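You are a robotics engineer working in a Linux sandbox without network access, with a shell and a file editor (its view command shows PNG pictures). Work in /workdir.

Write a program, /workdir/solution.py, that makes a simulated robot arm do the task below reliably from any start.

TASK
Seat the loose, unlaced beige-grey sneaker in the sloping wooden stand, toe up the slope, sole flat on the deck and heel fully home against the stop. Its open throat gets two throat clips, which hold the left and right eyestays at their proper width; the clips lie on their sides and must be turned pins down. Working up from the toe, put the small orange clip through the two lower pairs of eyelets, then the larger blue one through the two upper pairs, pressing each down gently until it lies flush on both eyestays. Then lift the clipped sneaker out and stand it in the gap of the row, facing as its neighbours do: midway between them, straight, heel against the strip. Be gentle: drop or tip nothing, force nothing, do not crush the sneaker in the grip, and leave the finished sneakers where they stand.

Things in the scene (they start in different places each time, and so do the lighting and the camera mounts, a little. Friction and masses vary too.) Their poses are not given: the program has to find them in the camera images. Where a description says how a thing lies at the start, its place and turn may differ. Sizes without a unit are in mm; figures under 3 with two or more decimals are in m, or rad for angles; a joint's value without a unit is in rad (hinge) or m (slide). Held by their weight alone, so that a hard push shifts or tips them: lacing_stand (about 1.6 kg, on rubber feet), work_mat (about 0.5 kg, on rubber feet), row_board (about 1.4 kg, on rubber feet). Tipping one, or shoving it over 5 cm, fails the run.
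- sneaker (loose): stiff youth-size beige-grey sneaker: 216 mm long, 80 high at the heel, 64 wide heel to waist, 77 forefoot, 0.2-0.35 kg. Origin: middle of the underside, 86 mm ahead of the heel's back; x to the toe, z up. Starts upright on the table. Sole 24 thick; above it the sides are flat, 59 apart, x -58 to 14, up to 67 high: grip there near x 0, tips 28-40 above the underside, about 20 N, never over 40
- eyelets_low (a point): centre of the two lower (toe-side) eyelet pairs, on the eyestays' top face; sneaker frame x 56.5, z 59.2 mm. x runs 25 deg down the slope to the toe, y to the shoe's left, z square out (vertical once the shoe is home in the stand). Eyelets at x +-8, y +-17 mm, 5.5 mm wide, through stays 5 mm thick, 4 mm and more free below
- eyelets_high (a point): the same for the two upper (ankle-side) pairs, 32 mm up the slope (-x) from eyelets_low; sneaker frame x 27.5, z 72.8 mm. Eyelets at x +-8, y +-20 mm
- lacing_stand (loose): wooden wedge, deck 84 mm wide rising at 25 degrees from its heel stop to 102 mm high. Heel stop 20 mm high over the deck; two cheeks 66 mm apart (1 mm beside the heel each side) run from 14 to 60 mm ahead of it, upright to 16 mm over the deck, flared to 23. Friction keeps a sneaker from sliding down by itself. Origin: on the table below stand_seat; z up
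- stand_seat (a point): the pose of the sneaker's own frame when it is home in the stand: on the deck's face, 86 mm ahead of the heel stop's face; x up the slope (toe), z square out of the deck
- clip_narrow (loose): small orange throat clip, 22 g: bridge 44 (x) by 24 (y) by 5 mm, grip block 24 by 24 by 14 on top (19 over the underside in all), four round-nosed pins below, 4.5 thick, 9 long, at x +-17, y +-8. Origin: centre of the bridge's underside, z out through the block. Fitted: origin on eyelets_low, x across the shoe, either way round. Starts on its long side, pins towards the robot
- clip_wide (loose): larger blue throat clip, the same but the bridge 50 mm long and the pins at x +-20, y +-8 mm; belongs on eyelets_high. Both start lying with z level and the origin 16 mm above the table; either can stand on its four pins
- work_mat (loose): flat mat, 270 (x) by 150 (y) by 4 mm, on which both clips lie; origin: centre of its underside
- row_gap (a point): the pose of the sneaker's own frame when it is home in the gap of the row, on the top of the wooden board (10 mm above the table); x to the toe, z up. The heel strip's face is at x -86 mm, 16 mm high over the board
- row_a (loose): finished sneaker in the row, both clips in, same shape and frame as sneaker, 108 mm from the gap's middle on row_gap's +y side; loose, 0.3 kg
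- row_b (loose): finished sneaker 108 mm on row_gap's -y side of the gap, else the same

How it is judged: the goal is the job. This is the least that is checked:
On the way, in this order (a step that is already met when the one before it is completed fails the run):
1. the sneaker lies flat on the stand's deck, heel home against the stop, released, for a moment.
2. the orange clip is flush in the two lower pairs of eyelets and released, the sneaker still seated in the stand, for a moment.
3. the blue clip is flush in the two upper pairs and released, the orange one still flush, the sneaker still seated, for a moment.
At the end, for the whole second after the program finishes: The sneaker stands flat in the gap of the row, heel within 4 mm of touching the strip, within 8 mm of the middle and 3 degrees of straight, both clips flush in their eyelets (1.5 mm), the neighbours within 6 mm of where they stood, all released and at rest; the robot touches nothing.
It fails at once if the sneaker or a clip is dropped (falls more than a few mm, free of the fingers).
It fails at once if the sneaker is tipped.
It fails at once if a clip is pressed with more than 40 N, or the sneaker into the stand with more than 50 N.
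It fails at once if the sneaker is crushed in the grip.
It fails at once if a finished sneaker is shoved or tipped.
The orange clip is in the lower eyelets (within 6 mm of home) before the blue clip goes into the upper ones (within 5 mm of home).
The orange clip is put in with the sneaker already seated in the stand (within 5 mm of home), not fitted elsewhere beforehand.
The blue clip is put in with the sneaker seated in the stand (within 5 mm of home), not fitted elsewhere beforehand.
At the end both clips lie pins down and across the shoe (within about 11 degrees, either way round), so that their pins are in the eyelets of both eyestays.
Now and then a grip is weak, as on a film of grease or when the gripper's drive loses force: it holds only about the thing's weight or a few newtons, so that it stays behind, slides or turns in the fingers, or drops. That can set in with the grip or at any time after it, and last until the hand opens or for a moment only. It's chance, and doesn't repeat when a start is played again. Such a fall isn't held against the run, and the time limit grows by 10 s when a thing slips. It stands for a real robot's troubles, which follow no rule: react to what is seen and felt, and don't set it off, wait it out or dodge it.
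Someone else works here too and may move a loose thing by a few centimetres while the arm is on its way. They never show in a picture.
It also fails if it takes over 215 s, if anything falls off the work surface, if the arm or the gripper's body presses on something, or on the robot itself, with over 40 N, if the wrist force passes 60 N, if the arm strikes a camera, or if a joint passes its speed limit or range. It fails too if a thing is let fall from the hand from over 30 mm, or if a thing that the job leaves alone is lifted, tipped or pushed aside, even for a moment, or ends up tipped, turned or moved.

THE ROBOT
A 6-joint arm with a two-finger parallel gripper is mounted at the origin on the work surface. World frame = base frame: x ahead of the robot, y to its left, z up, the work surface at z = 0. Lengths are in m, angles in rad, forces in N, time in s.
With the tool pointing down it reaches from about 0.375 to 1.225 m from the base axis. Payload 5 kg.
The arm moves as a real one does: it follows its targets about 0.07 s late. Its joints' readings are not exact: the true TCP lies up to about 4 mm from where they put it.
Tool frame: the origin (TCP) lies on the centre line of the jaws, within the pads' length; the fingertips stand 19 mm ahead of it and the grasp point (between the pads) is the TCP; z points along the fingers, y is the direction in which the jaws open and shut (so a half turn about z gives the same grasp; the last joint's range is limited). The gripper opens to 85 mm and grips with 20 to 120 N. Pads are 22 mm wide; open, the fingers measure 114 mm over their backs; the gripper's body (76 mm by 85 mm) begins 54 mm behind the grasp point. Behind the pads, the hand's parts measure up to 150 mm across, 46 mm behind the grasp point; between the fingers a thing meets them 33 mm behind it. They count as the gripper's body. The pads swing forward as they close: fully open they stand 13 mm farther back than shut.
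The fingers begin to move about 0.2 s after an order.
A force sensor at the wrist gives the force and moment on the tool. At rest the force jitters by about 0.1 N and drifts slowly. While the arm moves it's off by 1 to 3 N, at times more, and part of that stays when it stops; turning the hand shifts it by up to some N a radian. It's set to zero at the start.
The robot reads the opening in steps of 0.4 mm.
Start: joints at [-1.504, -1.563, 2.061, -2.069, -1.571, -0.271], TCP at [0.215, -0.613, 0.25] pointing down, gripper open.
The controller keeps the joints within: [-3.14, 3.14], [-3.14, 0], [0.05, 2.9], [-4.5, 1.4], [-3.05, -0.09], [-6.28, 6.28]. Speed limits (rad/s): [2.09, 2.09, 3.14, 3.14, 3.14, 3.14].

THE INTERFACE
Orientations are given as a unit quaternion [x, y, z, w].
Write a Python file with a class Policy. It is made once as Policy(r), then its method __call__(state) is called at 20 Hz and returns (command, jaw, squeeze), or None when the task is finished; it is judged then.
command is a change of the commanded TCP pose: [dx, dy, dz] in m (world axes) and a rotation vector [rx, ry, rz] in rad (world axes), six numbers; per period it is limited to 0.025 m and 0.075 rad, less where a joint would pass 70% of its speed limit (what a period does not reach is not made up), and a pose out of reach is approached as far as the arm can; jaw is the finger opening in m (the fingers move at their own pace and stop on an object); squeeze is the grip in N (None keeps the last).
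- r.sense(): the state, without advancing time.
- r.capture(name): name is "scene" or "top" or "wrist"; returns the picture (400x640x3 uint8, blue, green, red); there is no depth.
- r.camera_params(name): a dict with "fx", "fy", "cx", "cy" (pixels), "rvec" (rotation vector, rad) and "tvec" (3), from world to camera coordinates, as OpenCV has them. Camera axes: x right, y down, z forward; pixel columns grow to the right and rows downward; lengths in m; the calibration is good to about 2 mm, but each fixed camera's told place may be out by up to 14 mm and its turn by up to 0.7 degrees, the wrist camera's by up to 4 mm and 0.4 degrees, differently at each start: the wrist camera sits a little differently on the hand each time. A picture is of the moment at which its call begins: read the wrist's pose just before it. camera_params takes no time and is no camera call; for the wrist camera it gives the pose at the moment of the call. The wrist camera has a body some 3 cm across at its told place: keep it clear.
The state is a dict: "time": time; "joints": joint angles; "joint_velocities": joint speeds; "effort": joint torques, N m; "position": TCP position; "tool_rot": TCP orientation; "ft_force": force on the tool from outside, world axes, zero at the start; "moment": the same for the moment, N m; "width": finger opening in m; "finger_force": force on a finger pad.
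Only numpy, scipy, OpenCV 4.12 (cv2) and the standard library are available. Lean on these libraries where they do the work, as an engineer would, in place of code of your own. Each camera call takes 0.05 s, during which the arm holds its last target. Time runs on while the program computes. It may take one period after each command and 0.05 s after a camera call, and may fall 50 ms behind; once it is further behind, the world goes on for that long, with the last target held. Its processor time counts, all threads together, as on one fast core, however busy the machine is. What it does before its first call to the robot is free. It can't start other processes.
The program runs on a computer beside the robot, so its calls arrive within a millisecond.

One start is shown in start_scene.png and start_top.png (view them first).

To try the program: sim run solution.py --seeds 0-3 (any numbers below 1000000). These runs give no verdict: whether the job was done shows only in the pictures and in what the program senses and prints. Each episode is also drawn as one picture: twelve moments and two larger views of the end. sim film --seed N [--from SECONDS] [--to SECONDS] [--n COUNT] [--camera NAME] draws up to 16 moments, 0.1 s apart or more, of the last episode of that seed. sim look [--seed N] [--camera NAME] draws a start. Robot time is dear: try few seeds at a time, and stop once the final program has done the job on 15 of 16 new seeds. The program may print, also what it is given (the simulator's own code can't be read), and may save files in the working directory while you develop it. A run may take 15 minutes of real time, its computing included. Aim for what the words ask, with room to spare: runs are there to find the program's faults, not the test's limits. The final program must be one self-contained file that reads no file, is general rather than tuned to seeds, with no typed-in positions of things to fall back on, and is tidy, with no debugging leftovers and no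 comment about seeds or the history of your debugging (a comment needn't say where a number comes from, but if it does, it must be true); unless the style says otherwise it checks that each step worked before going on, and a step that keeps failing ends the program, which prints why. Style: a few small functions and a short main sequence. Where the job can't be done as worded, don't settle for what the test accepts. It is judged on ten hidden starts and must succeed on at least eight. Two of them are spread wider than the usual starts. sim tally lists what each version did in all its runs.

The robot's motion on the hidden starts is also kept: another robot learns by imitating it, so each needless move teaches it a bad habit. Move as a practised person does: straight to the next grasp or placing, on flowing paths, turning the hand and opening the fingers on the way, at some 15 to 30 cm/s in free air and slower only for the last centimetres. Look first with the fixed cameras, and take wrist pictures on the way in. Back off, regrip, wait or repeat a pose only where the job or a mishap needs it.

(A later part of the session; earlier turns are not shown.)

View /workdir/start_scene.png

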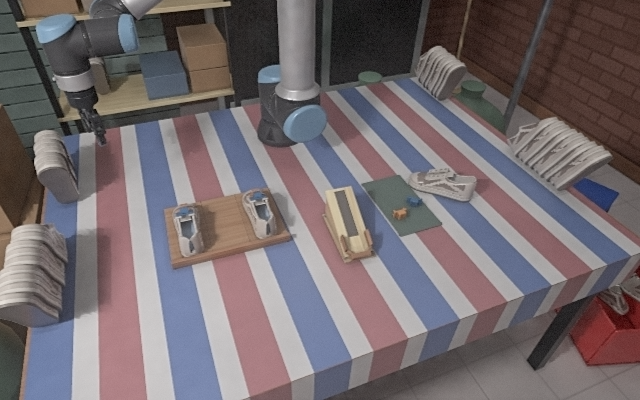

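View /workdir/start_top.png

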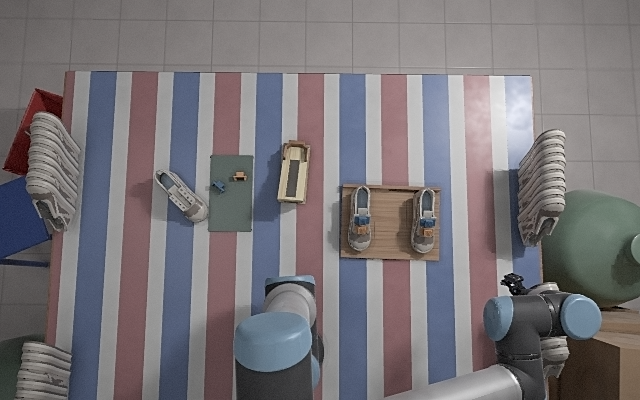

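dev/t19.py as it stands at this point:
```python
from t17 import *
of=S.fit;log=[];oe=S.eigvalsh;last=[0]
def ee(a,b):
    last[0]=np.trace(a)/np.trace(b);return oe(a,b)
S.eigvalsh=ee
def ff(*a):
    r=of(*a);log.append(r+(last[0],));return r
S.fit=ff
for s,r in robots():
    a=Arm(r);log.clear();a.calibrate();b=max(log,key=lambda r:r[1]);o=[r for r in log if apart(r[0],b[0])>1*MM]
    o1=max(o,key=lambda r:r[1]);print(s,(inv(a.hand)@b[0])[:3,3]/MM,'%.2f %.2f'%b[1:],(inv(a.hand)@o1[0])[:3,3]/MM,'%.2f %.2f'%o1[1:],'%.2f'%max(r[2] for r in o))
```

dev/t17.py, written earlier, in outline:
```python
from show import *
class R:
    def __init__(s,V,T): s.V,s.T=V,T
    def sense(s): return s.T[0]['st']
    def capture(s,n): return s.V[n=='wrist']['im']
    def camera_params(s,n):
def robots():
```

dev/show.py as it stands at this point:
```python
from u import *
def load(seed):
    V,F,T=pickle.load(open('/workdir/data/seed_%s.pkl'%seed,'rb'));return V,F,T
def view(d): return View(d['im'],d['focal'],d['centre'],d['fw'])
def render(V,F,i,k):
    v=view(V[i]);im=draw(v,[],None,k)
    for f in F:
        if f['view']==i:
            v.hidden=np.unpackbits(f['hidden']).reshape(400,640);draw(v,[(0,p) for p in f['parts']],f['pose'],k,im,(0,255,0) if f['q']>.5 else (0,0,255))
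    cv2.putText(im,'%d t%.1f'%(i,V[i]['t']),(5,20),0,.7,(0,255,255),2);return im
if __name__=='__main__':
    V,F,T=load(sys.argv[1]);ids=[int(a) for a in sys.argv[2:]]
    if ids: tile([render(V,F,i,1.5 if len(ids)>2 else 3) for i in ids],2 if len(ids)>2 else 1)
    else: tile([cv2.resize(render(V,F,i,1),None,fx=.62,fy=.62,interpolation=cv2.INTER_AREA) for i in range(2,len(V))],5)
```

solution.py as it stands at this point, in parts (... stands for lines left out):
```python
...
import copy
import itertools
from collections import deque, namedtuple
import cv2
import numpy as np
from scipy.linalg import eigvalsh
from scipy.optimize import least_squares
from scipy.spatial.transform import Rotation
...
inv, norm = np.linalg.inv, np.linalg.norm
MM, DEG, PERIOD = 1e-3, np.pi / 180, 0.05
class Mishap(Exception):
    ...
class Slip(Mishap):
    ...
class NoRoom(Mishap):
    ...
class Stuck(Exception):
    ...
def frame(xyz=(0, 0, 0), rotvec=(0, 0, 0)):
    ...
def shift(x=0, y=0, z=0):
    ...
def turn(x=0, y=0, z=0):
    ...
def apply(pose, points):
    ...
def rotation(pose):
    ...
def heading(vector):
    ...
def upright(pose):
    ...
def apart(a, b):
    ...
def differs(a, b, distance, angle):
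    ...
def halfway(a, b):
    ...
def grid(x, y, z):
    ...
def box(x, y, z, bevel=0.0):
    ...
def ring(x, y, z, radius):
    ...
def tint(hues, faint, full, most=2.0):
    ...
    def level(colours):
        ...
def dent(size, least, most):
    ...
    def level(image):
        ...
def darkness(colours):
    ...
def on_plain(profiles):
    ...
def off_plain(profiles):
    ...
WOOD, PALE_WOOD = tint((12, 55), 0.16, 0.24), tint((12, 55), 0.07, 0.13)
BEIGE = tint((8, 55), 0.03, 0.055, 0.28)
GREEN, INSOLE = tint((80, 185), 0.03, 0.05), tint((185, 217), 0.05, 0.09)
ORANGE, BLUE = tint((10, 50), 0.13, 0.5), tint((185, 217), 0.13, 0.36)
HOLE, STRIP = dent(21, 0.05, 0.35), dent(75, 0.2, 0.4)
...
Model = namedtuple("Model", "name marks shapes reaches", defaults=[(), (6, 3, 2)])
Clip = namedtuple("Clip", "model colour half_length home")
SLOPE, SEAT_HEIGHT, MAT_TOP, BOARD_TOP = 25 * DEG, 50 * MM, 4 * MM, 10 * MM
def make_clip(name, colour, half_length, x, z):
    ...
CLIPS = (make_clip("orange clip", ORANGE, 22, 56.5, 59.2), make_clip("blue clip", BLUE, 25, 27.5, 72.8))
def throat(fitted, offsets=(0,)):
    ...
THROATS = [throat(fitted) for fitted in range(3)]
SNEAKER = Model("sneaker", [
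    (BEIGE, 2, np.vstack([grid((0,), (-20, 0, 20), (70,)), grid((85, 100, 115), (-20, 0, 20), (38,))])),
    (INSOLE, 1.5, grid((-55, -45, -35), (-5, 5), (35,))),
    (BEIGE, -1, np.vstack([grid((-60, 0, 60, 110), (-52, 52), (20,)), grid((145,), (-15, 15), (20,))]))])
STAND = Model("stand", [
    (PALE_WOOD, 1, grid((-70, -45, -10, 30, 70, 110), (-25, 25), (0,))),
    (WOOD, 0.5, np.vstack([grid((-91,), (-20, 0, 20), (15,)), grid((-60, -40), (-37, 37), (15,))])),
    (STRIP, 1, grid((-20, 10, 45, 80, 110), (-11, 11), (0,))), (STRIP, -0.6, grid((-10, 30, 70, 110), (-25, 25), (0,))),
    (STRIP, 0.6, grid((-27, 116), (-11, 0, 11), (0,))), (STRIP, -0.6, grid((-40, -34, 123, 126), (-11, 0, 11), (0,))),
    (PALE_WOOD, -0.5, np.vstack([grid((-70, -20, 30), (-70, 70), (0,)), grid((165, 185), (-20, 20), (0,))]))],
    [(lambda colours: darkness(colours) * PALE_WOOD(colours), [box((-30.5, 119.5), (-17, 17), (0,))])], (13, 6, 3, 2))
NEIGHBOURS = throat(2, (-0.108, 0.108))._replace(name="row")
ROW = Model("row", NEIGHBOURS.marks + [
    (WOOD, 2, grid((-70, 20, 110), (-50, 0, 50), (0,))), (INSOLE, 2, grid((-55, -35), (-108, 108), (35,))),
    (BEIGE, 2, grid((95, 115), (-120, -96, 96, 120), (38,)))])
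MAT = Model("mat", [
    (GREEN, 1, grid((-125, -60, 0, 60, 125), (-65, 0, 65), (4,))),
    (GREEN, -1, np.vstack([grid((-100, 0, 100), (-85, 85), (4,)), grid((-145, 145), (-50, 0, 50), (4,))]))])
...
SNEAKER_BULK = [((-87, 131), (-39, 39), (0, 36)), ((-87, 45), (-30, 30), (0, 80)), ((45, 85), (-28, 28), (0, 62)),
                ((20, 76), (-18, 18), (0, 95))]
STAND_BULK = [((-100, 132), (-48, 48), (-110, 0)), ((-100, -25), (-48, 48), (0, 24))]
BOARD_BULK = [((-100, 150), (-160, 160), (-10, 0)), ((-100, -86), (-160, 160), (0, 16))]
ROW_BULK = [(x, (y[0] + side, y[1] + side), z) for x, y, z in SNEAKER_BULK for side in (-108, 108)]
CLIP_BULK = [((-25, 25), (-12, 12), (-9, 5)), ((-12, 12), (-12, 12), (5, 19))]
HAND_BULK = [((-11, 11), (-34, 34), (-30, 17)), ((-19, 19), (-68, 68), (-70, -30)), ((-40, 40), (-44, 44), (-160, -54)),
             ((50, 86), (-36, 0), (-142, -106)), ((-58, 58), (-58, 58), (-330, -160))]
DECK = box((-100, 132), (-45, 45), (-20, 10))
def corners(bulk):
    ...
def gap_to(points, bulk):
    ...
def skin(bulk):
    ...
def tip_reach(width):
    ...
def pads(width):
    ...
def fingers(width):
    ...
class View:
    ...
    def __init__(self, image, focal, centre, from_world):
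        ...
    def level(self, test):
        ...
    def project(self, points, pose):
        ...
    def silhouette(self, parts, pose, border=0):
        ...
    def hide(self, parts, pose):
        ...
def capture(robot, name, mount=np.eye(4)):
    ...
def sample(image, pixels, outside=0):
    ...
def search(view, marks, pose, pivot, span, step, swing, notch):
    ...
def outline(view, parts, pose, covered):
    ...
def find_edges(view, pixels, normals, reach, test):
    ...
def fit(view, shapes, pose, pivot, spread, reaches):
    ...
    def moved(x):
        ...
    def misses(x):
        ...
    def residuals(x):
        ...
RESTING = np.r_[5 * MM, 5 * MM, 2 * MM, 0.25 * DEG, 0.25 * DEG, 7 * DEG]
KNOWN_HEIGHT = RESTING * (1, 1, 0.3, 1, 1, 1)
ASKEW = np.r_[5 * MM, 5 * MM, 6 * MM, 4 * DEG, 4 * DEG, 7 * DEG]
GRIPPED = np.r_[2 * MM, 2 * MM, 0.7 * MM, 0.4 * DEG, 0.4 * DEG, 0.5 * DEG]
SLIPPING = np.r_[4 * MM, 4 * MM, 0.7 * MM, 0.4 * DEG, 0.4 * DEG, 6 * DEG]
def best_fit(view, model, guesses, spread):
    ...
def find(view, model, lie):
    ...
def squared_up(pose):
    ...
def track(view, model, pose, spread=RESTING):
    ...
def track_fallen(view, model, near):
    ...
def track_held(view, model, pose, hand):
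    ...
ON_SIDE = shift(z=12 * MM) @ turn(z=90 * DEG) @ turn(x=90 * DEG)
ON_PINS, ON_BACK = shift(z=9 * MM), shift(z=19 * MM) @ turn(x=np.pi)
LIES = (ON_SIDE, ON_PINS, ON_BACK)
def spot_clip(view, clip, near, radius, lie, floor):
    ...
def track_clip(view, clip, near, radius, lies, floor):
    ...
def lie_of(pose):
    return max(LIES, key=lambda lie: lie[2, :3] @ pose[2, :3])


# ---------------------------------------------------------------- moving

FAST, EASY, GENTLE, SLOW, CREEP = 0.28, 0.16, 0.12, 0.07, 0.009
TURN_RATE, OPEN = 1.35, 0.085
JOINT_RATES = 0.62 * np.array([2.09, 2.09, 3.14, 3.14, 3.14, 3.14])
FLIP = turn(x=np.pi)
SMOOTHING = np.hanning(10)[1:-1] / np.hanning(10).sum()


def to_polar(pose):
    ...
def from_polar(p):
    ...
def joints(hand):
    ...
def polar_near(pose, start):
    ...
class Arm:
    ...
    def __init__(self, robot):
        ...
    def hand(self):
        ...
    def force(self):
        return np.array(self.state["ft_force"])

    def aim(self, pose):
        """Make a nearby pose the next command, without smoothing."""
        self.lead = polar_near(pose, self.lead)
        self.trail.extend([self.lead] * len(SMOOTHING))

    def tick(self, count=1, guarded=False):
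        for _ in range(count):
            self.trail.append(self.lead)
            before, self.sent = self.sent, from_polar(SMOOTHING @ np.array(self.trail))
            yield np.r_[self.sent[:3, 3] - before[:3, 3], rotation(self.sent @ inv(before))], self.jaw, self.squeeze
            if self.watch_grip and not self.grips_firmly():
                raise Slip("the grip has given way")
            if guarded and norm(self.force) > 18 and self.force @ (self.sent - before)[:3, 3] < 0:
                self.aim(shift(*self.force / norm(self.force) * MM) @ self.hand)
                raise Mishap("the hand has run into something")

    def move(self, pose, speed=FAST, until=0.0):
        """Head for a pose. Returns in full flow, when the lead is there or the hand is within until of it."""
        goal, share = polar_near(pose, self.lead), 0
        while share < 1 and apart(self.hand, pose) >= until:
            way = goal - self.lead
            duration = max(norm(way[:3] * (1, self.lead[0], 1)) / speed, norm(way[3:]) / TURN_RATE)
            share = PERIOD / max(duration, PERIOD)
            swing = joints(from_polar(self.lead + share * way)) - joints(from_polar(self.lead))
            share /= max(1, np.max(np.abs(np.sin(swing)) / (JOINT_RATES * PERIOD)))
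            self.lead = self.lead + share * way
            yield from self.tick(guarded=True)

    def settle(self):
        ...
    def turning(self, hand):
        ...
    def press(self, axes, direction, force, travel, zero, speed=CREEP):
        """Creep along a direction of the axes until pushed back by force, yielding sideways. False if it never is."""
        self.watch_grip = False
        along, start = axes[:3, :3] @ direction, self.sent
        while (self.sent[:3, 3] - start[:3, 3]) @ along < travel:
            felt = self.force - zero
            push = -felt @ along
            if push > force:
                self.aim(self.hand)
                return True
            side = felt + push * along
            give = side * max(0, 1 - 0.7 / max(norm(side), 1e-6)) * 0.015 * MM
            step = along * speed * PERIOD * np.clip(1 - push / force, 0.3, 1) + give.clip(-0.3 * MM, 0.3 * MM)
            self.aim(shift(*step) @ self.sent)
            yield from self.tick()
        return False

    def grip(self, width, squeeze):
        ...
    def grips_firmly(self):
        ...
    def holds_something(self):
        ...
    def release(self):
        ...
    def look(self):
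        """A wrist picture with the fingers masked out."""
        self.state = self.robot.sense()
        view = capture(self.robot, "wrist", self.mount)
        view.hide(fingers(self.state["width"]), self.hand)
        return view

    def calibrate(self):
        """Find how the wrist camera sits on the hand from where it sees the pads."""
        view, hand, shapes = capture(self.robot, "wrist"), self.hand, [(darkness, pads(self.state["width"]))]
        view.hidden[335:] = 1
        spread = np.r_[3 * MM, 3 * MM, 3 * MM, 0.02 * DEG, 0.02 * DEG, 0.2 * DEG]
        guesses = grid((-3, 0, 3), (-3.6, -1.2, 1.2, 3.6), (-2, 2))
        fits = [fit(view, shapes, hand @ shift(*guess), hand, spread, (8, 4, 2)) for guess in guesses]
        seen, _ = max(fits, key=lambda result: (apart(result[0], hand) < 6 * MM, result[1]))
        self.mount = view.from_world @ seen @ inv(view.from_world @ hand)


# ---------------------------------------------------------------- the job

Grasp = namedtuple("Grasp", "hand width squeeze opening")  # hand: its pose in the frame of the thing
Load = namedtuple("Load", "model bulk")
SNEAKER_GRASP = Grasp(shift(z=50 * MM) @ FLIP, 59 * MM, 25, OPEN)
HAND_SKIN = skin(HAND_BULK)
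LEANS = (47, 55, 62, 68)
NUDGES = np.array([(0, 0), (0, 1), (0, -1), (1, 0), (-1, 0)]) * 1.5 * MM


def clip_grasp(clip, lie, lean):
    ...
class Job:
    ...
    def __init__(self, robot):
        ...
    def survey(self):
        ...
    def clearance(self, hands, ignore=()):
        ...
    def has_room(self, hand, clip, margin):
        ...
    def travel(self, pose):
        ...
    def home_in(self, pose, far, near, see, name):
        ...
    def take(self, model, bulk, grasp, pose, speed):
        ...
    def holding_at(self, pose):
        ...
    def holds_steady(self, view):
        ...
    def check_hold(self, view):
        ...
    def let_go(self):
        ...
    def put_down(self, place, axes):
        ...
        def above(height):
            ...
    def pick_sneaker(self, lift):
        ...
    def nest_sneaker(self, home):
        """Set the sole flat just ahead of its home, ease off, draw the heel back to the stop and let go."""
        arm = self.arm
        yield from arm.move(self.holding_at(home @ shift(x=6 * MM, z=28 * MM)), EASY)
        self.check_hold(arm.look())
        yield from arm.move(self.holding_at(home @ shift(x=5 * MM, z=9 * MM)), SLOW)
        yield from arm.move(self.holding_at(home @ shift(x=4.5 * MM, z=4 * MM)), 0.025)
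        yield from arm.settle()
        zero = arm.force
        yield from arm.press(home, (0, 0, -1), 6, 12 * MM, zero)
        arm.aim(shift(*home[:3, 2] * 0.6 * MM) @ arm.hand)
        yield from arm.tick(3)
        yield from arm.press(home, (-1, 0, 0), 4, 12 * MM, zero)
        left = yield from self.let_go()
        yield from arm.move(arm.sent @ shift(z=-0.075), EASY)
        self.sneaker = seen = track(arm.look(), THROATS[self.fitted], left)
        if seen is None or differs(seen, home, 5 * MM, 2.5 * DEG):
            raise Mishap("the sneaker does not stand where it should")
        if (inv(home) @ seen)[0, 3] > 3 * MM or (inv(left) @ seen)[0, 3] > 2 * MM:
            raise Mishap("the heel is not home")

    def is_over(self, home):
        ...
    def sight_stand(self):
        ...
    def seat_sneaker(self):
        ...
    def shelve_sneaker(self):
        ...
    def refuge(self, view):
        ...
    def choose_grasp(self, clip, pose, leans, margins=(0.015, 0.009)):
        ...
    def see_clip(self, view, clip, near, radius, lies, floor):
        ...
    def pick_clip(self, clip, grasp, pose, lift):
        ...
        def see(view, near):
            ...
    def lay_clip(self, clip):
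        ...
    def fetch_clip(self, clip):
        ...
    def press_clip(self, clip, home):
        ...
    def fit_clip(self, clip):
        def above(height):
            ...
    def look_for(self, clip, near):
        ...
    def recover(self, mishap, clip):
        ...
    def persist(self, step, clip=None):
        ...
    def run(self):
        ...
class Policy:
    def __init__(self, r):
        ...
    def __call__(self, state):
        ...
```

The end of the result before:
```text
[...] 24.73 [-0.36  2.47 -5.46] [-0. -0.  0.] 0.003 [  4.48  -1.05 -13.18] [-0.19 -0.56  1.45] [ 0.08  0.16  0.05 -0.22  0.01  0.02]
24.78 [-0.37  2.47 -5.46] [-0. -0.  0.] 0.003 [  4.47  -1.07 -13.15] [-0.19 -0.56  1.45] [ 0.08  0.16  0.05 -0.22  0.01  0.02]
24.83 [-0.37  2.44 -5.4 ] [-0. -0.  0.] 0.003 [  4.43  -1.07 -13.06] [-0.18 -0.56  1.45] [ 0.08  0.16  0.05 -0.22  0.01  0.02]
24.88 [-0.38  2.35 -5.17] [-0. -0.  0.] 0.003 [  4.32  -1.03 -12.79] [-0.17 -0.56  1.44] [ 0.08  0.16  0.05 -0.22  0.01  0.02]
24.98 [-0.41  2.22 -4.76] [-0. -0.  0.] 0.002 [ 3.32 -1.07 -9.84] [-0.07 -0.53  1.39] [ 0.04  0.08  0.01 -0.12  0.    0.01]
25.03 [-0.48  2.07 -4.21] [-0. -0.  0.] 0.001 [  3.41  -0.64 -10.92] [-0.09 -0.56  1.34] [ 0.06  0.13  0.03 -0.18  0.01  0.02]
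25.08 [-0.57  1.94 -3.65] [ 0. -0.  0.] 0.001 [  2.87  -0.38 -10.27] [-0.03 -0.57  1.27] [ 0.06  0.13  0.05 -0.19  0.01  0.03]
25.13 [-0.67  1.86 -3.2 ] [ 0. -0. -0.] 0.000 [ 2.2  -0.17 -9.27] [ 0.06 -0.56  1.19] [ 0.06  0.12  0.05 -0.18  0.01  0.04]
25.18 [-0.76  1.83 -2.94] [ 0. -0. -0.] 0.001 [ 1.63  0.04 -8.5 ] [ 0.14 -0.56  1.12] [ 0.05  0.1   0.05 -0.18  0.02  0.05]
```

```bash
cd /workdir && cp solution.py dev/v21.py && python3 - <<'E'
s=open('solution.py').read()
s=s.replace('''            swing = joints(from_polar(self.lead + share * way)) - joints(from_polar(self.lead))
            share /= max(1, np.max(np.abs(np.sin(swing)) / (JOINT_RATES * PERIOD)))
''','''            here, there = from_polar(self.lead), from_polar(self.lead + share * way)
            share /= max(1, norm(rotation(inv(here) @ there)) / (TURN_RATE * PERIOD),
                         np.max(np.abs(np.sin(joints(there) - joints(here))) / (JOINT_RATES * PERIOD)))
''')
s=s.replace("TURN_RATE, OPEN = 1.35, 0.085","TURN_RATE, OPEN = 1.4, 0.085")
s=s.replace('''    def tick(self, count=1, guarded=False):''','''    def ease_off(self, offset=(0, 0, 0)):
        """Stop pushing: command the place where the hand is, plus an offset."""
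        self.aim(shift(*(self.hand - self.sent)[:3, 3] + offset) @ self.sent)

    def tick(self, count=1, guarded=False):''')
s=s.replace("self.aim(shift(*self.force / norm(self.force) * MM) @ self.hand)","self.ease_off(self.force / norm(self.force) * MM)")
s=s.replace("                self.aim(self.hand)\n","                self.ease_off()\n")
s=s.replace('''        yield from arm.press(home, (0, 0, -1), 6, 12 * MM, zero)
        arm.aim(shift(*home[:3, 2] * 0.6 * MM) @ arm.hand)
        yield from arm.tick(3)
        yield from arm.press(home, (-1, 0, 0), 4, 12 * MM, zero)
''','''        if (yield from arm.press(home, (0, 0, -1), 6, 12 * MM, zero)):
            arm.ease_off(home[:3, 2] * 0.6 * MM)
            yield from arm.tick(3)
            yield from arm.press(home, (-1, 0, 0), 4, 12 * MM, zero)
''')
open('solution.py','w').write(s)
E
cd dev; python3 t19.py; cat > t25.py <<'E'
from t17 import *
ims=[]
for s,r in robots():
    if s in ('205','206','207','14','15','16','17','18','19'):
        a=Arm(r);a.calibrate();v=capture(r,'wrist',a.mount)
        im=draw(v,[(0,pads(.085))],a.hand,1);cv2.putText(im,s,(5,20),0,.7,(0,255,255),2);ims.append(im)
tile(ims,3)
E
python3 t25.py
```

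View /workdir/pics/z.png

```text
14 [-0.7  1.3 -0.7] 0.64 0.67 [-3.5  4.9  4.6] 0.57 0.60 0.61
15 [ 1.7 -3.2 -2.4] 0.68 0.70 [-1.6 -0.1  4.4] 0.46 0.51 0.51
16 [-1.1 -0.3 -2.2] 0.66 0.68 [-4.5  2.9  4.3] 0.53 0.59 0.59
17 [ 3.2 -0.2 -2.6] 0.65 0.69 [ 2.6  0.3 -1.5] 0.47 0.54 0.54
18 [-1.3  0.9 -2.9] 0.68 0.74 [-4.7  4.4  3.7] 0.61 0.64 0.64
19 [-0.2 -1.6  0.2] 0.68 0.69 [ 0.2 -1.3 -1.4] 0.55 0.58 0.58
20 [ 1.3  0.6 -1.3] 0.67 0.75 [-2.1  4.1  5.1] 0.59 0.64 0.64
205 [0.7 1.6 5.3] 0.52 0.55 [ 4.  -1.6 -1. ] 0.52 0.69 0.69
206 [2.7 0.1 1.6] 0.62 0.65 [-0.5  3.6  8.5] 0.47 0.52 0.52
207 [ 4.2 -1.9  0.2] 0.60 0.63 [ 1.4 -3.2  5.5] 0.49 0.55 0.55
21 [ 2.2  0.6 -0.9] 0.66 0.69 [-1.   3.9  5.6] 0.53 0.56 0.56
22 [-0.3  0.9  1.3] 0.66 0.67 [ 0.7 -0.  -0.7] 0.44 0.50 0.50
23 [-0.   0.8 -3.1] 0.66 0.68 [-3.4  4.1  3.1] 0.51 0.56 0.56
24 [ 4.2 -2.6  1.5] 0.54 0.65 [0.2 1.8 8.9] 0.49 0.51 0.53
25 [-0.7 -2.1 -0.2] 0.69 0.69 [-4.2  1.1  6.5] 0.55 0.61 0.61
26 [-2.2 -0.4 -0.8] 0.71 0.71 [-5.8  2.9  6. ] 0.47 0.55 0.55
27 [1.3 2.8 1.4] 0.66 0.74 [ 4.3 -0.2 -4.8] 0.39 0.44 0.50
28 [ 2.7 -1.3  1.5] 0.62 0.71 [ 2.1 -0.8  2.7] 0.48 0.60 0.60
29 [-1.   0.8 -1.7] 0.66 0.71 [-4.5  4.3  5.4] 0.54 0.59 0.59
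30 [-1.2  0.4  1.7] 0.66 0.71 [-1.8 -4.2 -7.9] 0.49 0.50 0.55
31 [ 2.9  3.3 -0.4] 0.64 0.76 [-2.2  3.   0.7] 0.33 0.48 0.48
32 [ 1.2 -0.1 -1.5] 0.67 0.72 [-2.3  3.3  5.1] 0.53 0.56 0.56
.pkl [-0.5 -2.3 -0.6] 0.66 0.67 [-3.9  0.9  6.4] 0.52 0.57 0.57
.pkl [-1.1  1.7 -0.9] 0.68 0.74 [-4.6  0.6  4.3] 0.47 0.52 0.54
.pkl [ 1.2  0.6 -1.3] 0.67 0.73 [-2.1  4.1  5.1] 0.59 0.63 0.63
.pkl [-2.   1.   0.6] 0.69 0.74 [-1.   1.4 -1.4] 0.63 0.67 0.67
.pkl [2.  0.5 3.2] 0.63 0.73 [2.2 0.7 1.4] 0.53 0.64 0.64
.pkl [3.8 1.3 1.6] 0.64 0.75 [ 4.4  1.6 -0.6] 0.48 0.58 0.58
.pkl [ 0.9  1.7 -2.8] 0.65 0.66 [-2.2  0.6  2.4] 0.48 0.52 0.52
.pkl [ 0.9 -0.7 -0.8] 0.66 0.67 [-2.4  2.5  5.8] 0.49 0.55 0.56
.pkl [-0.1 -1.  -0.8] 0.68 0.70 [-3.4  2.2  5.6] 0.57 0.60 0.60
.pkl [ 1.1  2.  -1.2] 0.69 0.78 [ 4.3 -0.5 -6.3] 0.45 0.53 0.53
.pkl [-1.2 -2.1  2.1] 0.65 0.69 [-4.   1.4  7.6] 0.40 0.46 0.46
.pkl [-2.   1.5  1.1] 0.70 0.77 [-1.2  1.9 -1.1] 0.56 0.60 0.60
.pkl [ 2.3  0.1 -2.4] 0.69 0.73 [-1.1  3.5  4.4] 0.53 0.56 0.56
.pkl [ 1.   2.4 -2.1] 0.66 0.71 [ 4.3 -0.2 -7.1] 0.40 0.51 0.51
```

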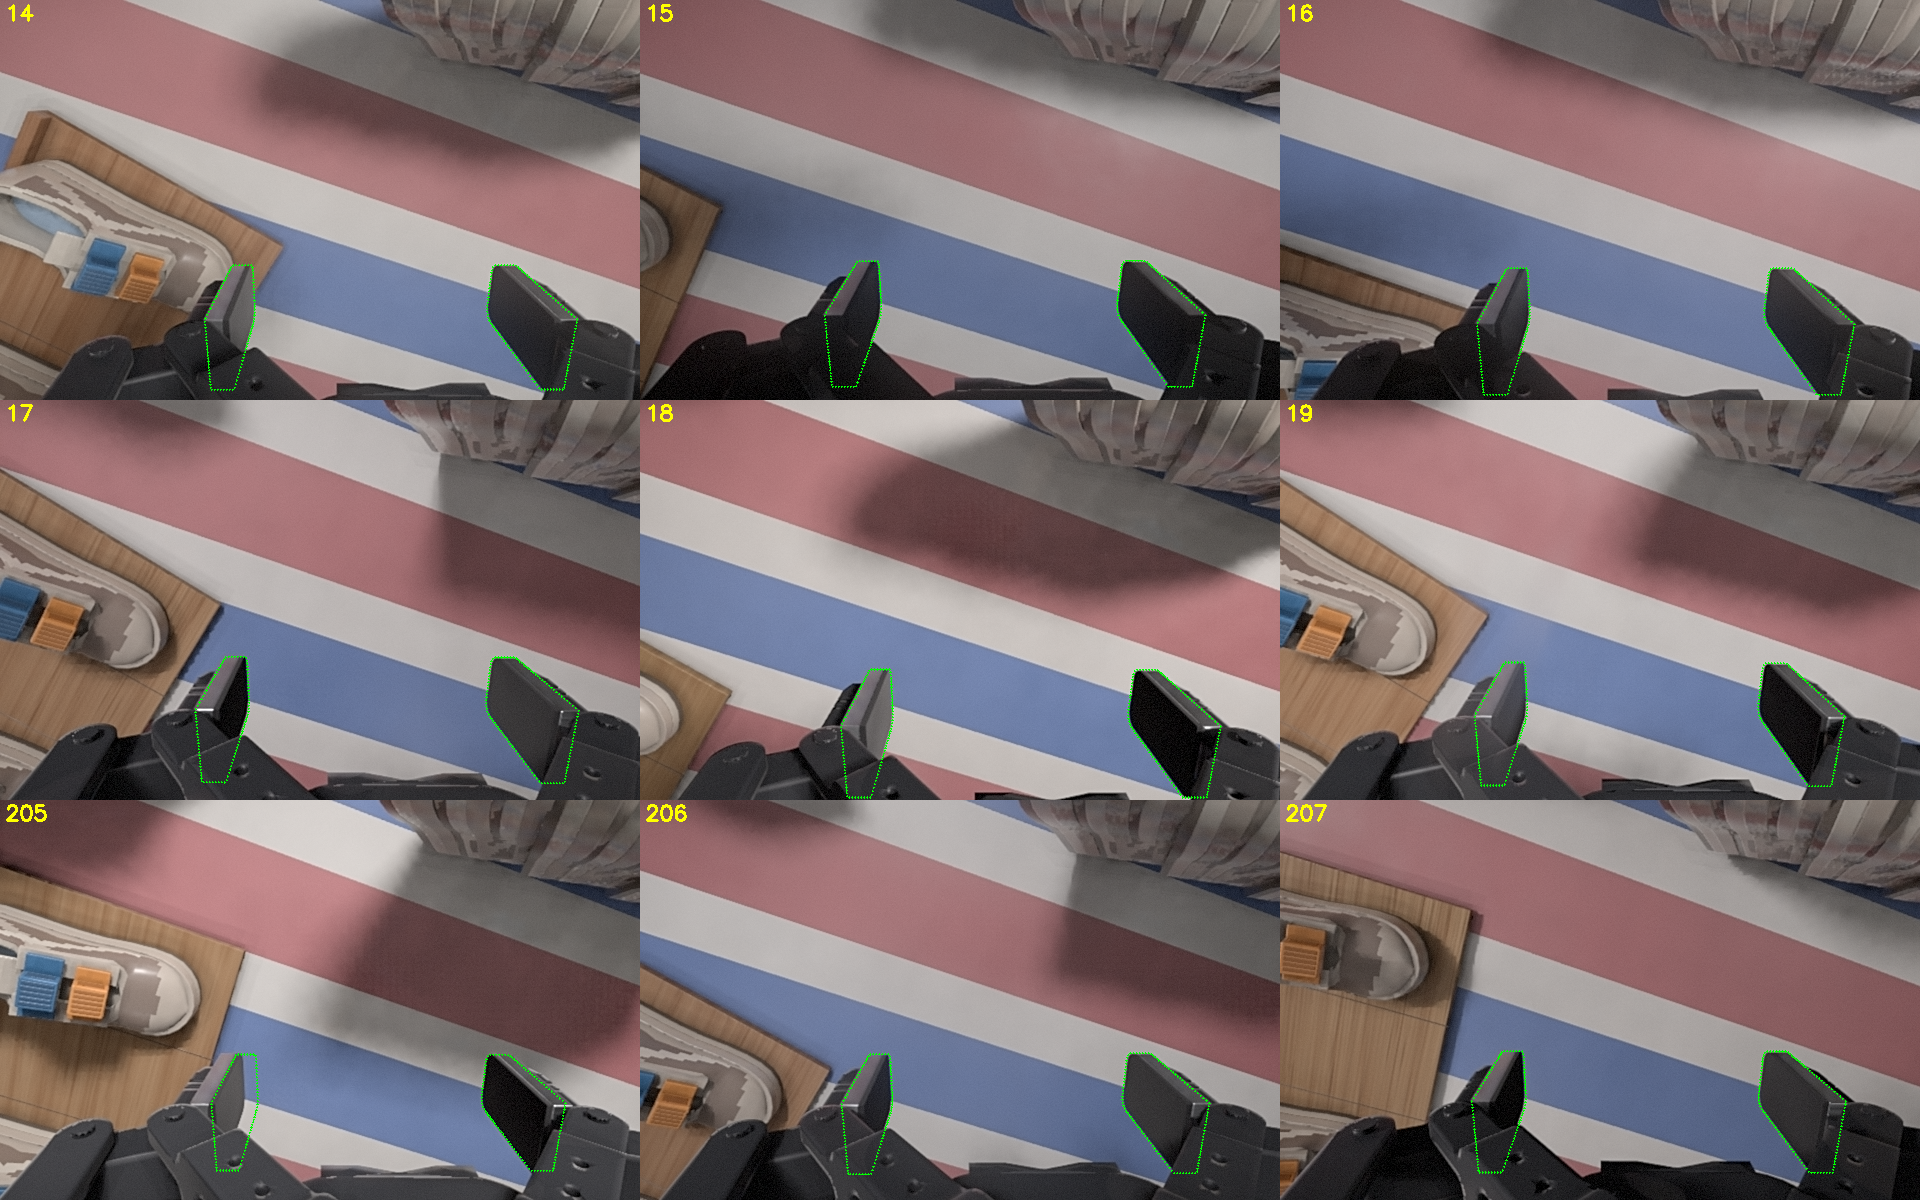

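```bash
cd /workdir/dev && cat > t26.py <<'E'
from t17 import *
def dull(c):
    hi,lo=np.maximum.reduce(cv2.split(c)),np.minimum.reduce(cv2.split(c));return (hi+2*(hi-lo))/-60
def cal(r,test,mode):
    a=Arm(r);view,hand=capture(r,'wrist'),a.hand;P=pads(a.state['width'])
    view.hidden[335:]=1
    shapes=[(test,P)]
    spread=np.r_[3*MM,3*MM,3*MM,.02*DEG,.02*DEG,.2*DEG]
    fits=[fit(view,shapes,hand@shift(*g),hand,spread,(8,4,2)) for g in grid((-3,0,3),(-3.6,-1.2,1.2,3.6),(-2,2))]
    if mode: fits=[(p,min(fit(view,[(test,[q])],p,hand,spread/100,(2,))[1] for q in P)) for p,_ in fits]
    b=max(fits,key=lambda r:r[1]);o=max([f for f in fits if apart(f[0],b[0])>1*MM],key=lambda r:r[1],default=(hand,0))
    return '%s %.2f n%2d o%.2f(%.1f)'%((inv(hand)@b[0])[:3,3]/MM,b[1],sum(apart(f[0],b[0])<.5*MM for f in fits),o[1],apart(o[0],b[0])/MM)
for s,r in robots():
    print(s.ljust(4),' | '.join(cal(r,t,m).ljust(38) for t,m in ((darkness,1),(dull,0),(dull,1))))
E
python3 t26.py
```

```text
14   [-0.7  1.3 -0.7] 0.47 n 8 o0.32(7.0)   | [-0.7  1.3 -0.7] 0.68 n10 o0.56(8.4)   | [-0.6  1.3 -0.7] 0.55 n10 o0.36(8.5)  
15   [ 1.6 -3.2 -2.4] 0.60 n 8 o0.18(7.4)   | [ 1.7 -3.2 -2.4] 0.68 n 8 o0.47(8.2)   | [ 1.6 -3.2 -2.4] 0.59 n 8 o0.13(8.2)  
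16   [-1.1 -0.3 -2.2] 0.57 n10 o0.29(6.1)   | [-1.1 -0.3 -2.2] 0.66 n 8 o0.52(7.9)   | [-1.1 -0.3 -2.2] 0.57 n 8 o0.29(6.5)  
17   [ 3.2 -0.2 -2.6] 0.62 n 7 o0.22(1.4)   | [ 3.2 -0.2 -2.6] 0.65 n 6 o0.56(1.1)   | [ 3.2 -0.2 -2.6] 0.62 n 6 o0.39(1.4)  
18   [-1.3  0.9 -2.9] 0.58 n 8 o0.24(8.2)   | [-1.3  0.9 -2.9] 0.70 n 7 o0.59(8.2)   | [-1.3  0.9 -3. ] 0.58 n 7 o0.26(2.1)  
19   [-0.1 -1.6  0.4] 0.61 n 9 o0.46(1.9)   | [-0.2 -1.6  0.2] 0.68 n 9 o0.56(8.1)   | [-0.2 -1.6  0.1] 0.61 n 9 o0.46(2.5)  
20   [ 1.2  0.6 -1.3] 0.54 n 9 o0.27(7.4)   | [ 1.3  0.6 -1.3] 0.69 n 9 o0.58(8.2)   | [ 1.3  0.6 -1.5] 0.60 n 9 o0.24(7.6)  
205  [ 3.8 -1.6 -0.9] 0.43 n 3 o0.18(6.3)   | [ 4.  -1.6 -1.1] 0.54 n 3 o0.52(7.8)   | [ 4.1 -1.6 -1.3] 0.48 n 3 o0.23(8.6)  
206  [2.7 0.1 1.6] 0.60 n 5 o0.19(3.9)      | [2.7 0.1 1.6] 0.62 n 6 o0.51(8.5)      | [2.7 0.1 1.6] 0.60 n 6 o0.22(5.1)     
207  [ 4.2 -1.9  0.2] 0.57 n 4 o0.37(6.1)   | [ 4.2 -1.9  0.3] 0.61 n 4 o0.50(7.7)   | [ 4.2 -1.9  0.3] 0.57 n 4 o0.40(6.2)  
21   [ 2.2  0.6 -0.9] 0.61 n 6 o0.22(6.2)   | [ 2.2  0.6 -0.9] 0.66 n 6 o0.54(7.9)   | [ 2.2  0.6 -0.9] 0.61 n 6 o0.32(1.4)  
22   [-0.3  0.9  1.2] 0.62 n 9 o0.41(2.4)   | [-0.3  0.9  1.3] 0.66 n11 o0.52(2.3)   | [-0.5  0.9  1.4] 0.62 n10 o0.37(2.5)  
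23   [ 0.2  0.9 -2.7] 0.60 n 8 o0.23(7.7)   | [-0.   0.8 -3.1] 0.66 n 7 o0.50(7.9)   | [-0.   0.8 -3.1] 0.60 n 7 o0.33(1.2)  
24   [ 4.2 -2.6  1.5] 0.44 n 4 o0.22(9.5)   | [ 4.2 -2.6  1.5] 0.57 n 4 o0.51(9.5)   | [ 4.2 -2.6  1.4] 0.52 n 4 o0.30(4.5)  
25   [-0.7 -2.1 -0.3] 0.61 n10 o0.26(8.3)   | [-0.7 -2.1 -0.2] 0.68 n10 o0.55(8.2)   | [-0.7 -2.1 -0.3] 0.61 n10 o0.30(1.1)  
26   [-2.2 -0.4 -0.8] 0.61 n 9 o0.22(5.1)   | [-2.2 -0.4 -0.8] 0.71 n 9 o0.48(8.4)   | [-2.2 -0.4 -0.8] 0.61 n 9 o0.26(5.1)  
27   [1.3 2.8 1.3] 0.61 n 8 o0.21(7.4)      | [1.3 2.8 1.4] 0.67 n 8 o0.41(4.6)      | [1.2 2.8 1.3] 0.63 n 8 o0.23(4.6)     
28   [ 2.7 -1.3  1.5] 0.58 n 6 o0.25(6.8)   | [ 2.7 -1.3  1.5] 0.62 n 6 o0.51(1.5)   | [ 2.7 -1.3  1.5] 0.58 n 6 o0.36(2.5)  
29   [-1.   0.8 -1.7] 0.61 n11 o0.20(8.2)   | [-1.   0.8 -1.9] 0.65 n 9 o0.54(8.3)   | [-1.   0.8 -1.9] 0.59 n 9 o0.25(8.7)  
30   [-1.2  0.4  1.7] 0.53 n 9 o0.28(7.1)   | [-1.2  0.4  1.6] 0.71 n10 o0.52(1.5)   | [-1.   0.4  1.3] 0.62 n10 o0.28(7.2)  
31   [ 2.9  3.3 -0.3] 0.59 n 6 o0.17(6.9)   | [ 2.9  3.3 -0.5] 0.65 n 6 o0.32(7.0)   | [ 2.9  3.3 -0.4] 0.59 n 6 o0.17(6.9)  
32   [ 1.2 -0.1 -1.5] 0.60 n 8 o0.36(2.0)   | [ 1.2 -0.1 -1.4] 0.68 n 8 o0.56(1.7)   | [ 1.2 -0.1 -1.5] 0.60 n 8 o0.44(1.9)  
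.pkl [-0.4 -2.3 -0.4] 0.59 n10 o0.23(8.3)   | [-0.5 -2.3 -0.6] 0.67 n10 o0.53(8.4)   | [-0.5 -2.3 -0.6] 0.58 n10 o0.23(8.4)  
.pkl [-1.1  1.7 -0.9] 0.58 n11 o0.21(4.7)   | [-1.1  1.7 -0.9] 0.68 n 9 o0.54(2.1)   | [-1.1  1.7 -0.9] 0.58 n 9 o0.39(2.1)  
.pkl [ 1.2  0.6 -1.3] 0.60 n 8 o0.27(7.1)   | [ 1.2  0.6 -1.3] 0.67 n 8 o0.60(8.1)   | [ 1.3  0.6 -1.3] 0.63 n 8 o0.32(2.1)  
.pkl [-2.   1.   0.5] 0.61 n 9 o0.57(2.2)   | [-2.   1.   0.6] 0.69 n 9 o0.60(8.0)   | [-2.   1.   0.5] 0.61 n 9 o0.56(2.3)  
.pkl [2.  0.5 3. ] 0.59 n 5 o0.52(1.7)      | [1.9 0.5 3.3] 0.62 n 5 o0.54(2.1)      | [2.  0.5 3. ] 0.59 n 5 o0.52(1.7)     
.pkl [3.8 1.3 1.6] 0.56 n 4 o0.39(2.2)      | [3.8 1.3 1.6] 0.64 n 4 o0.49(2.4)      | [3.9 1.3 1.5] 0.54 n 4 o0.45(2.2)     
.pkl [ 0.9  1.7 -2.7] 0.58 n 7 o0.29(2.1)   | [ 0.9  1.7 -2.9] 0.65 n 8 o0.49(6.2)   | [ 1.1  1.6 -3. ] 0.61 n 8 o0.28(4.1)  
.pkl [ 1.  -0.7 -0.8] 0.61 n 7 o0.24(6.5)   | [ 0.9 -0.7 -0.8] 0.66 n 7 o0.52(8.1)   | [ 1.  -0.7 -0.9] 0.63 n 7 o0.27(6.6)  
.pkl [-0.1 -0.9 -0.8] 0.62 n10 o0.32(2.6)   | [-0.1 -1.  -0.8] 0.68 n10 o0.57(7.8)   | [-0.1 -1.  -0.8] 0.63 n10 o0.39(2.6)  
.pkl [ 1.   2.  -0.9] 0.58 n 9 o0.23(10.6)  | [ 1.1  2.  -1.2] 0.69 n 8 o0.46(8.8)   | [ 1.1  2.  -1.2] 0.58 n 8 o0.15(6.9)  
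.pkl [-1.  -2.1  2.1] 0.60 n 9 o0.21(7.2)   | [-1.2 -2.1  2.1] 0.66 n 9 o0.42(7.1)   | [-1.1 -2.1  2.1] 0.60 n 9 o0.31(1.0)  
.pkl [-2.1  1.5  1.1] 0.60 n10 o0.46(2.4)   | [-2.   1.5  1. ] 0.70 n10 o0.56(2.1)   | [-2.1  1.5  1.1] 0.60 n 9 o0.51(2.2)  
.pkl [ 2.3  0.1 -2.6] 0.63 n 8 o0.28(8.4)   | [ 2.3  0.1 -2.5] 0.70 n 8 o0.52(8.3)   | [ 2.3  0.1 -2.6] 0.63 n 8 o0.32(7.9)  
.pkl [ 1.   2.4 -2.2] 0.55 n 8 o0.15(7.1)   | [ 1.   2.3 -2.2] 0.69 n 8 o0.47(6.6)   | [ 1.   2.3 -2.3] 0.58 n 8 o0.27(1.5)
```

```bash
cd /workdir && python3 - <<'E'
s=open('solution.py').read()
a=s.index('    def calibrate(self):');b=s.index('# ---------------------------------------------------------------- the job')
s=s[:a]+'''    def calibrate(self):
        """Find how the wrist camera sits on the hand from where it sees the pads; each of the two has to match."""
        def merit(result):
            pose, matched = result
            singly = [fit(view, [(darkness, [pad])], pose, hand, spread / 100, (2,))[1] for pad in pair]
            return apart(pose, hand) < 6 * MM, matched + min(singly)

        view, hand, pair = capture(self.robot, "wrist"), self.hand, pads(self.state["width"])
        view.hidden[335:] = 1
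        spread, steps = np.r_[3 * MM, 3 * MM, 3 * MM, 0.02 * DEG, 0.02 * DEG, 0.2 * DEG], (-3.6, -1.2, 1.2, 3.6)
        seen, _ = max((fit(view, [(darkness, pair)], hand @ shift(*guess), hand, spread, (8, 4, 2))
                       for guess in grid(steps, steps, (-2, 2))), key=merit)
        self.mount = view.from_world @ seen @ inv(view.from_world @ hand)


'''+s[b:]
open('solution.py','w').write(s)
E
cd dev; cat > t27.py <<'E'
from t17 import *
for s,r in robots():
    a=Arm(r);t=time.process_time();a.calibrate();t=time.process_time()-t;v=capture(r,'wrist')
    print(s,(inv(a.hand)@inv(v.from_world)@a.mount@v.from_world@a.hand)[:3,3]/MM,'%.2f'%t,end=' | ')
E
python3 t27.py; echo; grep -n "stand\|s: " ../data/log_207.txt | head -20; python3 show.py 207 5 6 7 8
```

View /workdir/pics/z.png

```text
14 [-0.7  1.3 -0.7] 0.49 | 15 [ 1.7 -3.2 -2.4] 0.49 | 16 [-1.1 -0.3 -2.2] 0.49 | 17 [ 3.2 -0.2 -2.6] 0.50 | 18 [-1.3  0.9 -2.9] 0.49 | 19 [-0.2 -1.6  0.2] 0.52 | 20 [ 1.3  0.6 -1.2] 0.49 | 205 [ 4.  -1.6 -1.1] 0.49 | 206 [2.7 0.1 1.6] 0.48 | 207 [ 4.2 -1.9  0.2] 0.51 | 21 [ 2.2  0.6 -0.8] 0.49 | 22 [-0.3  0.9  1.3] 0.47 | 23 [-0.   0.8 -3. ] 0.50 | 24 [ 4.1 -2.6  1.8] 0.50 | 25 [-0.7 -2.1 -0.2] 0.48 | 26 [-2.2 -0.4 -0.8] 0.47 | 27 [1.2 2.8 1.4] 0.49 | 28 [ 2.7 -1.3  1.5] 0.50 | 29 [-1.   0.8 -1.7] 0.49 | 30 [-1.1  0.4  1.6] 0.47 | 31 [ 2.9  3.3 -0.4] 0.51 | 32 [ 1.2 -0.1 -1.6] 0.54 | .pkl [-0.5 -2.3 -0.5] 0.49 | .pkl [-1.1  1.7 -0.9] 0.50 | .pkl [ 1.2  0.6 -1.3] 0.53 | .pkl [-2.   1.   0.5] 0.53 | .pkl [1.9 0.5 3.4] 0.51 | .pkl [3.8 1.3 1.6] 0.50 | .pkl [ 0.9  1.7 -2.9] 0.53 | .pkl [ 1.  -0.7 -0.8] 0.52 | .pkl [-0.1 -1.  -0.8] 0.46 | .pkl [ 1.1  2.  -1.2] 0.46 | .pkl [-1.2 -2.1  2.1] 0.48 | .pkl [-2.   1.5  1.1] 0.45 | .pkl [ 2.3  0.1 -2.5] 0.48 | .pkl [ 1.   2.4 -2.2] 0.46 | 
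2:  peaks (forces smoothed over 0.04 s; joint_speed as a share of its limit): {'wrist_N': 13.06, 'joint_speed': 0.62}; upsets: ['lacing_stand was moved 16 mm at 3.2 s']
9:    8.88  track stand v5 s0.50 q0.00 None 70ms
11:    9.08  track stand v6 s0.51 q0.00 None 70ms
12:    9.1 s: the stand is not where it was
14:    10.47  track stand v8 s0.92 q0.94 [ 0.5 -0.1 -0.2] [ 0.7 -0.   1.4] z50.0 10ms
16:    10.53  track stand v9 s0.92 q0.95 [0.  0.  0.1] [0.  0.1 0. ] z50.1 11ms
41:    31.7 s: the blue clip has slipped in the fingers
```

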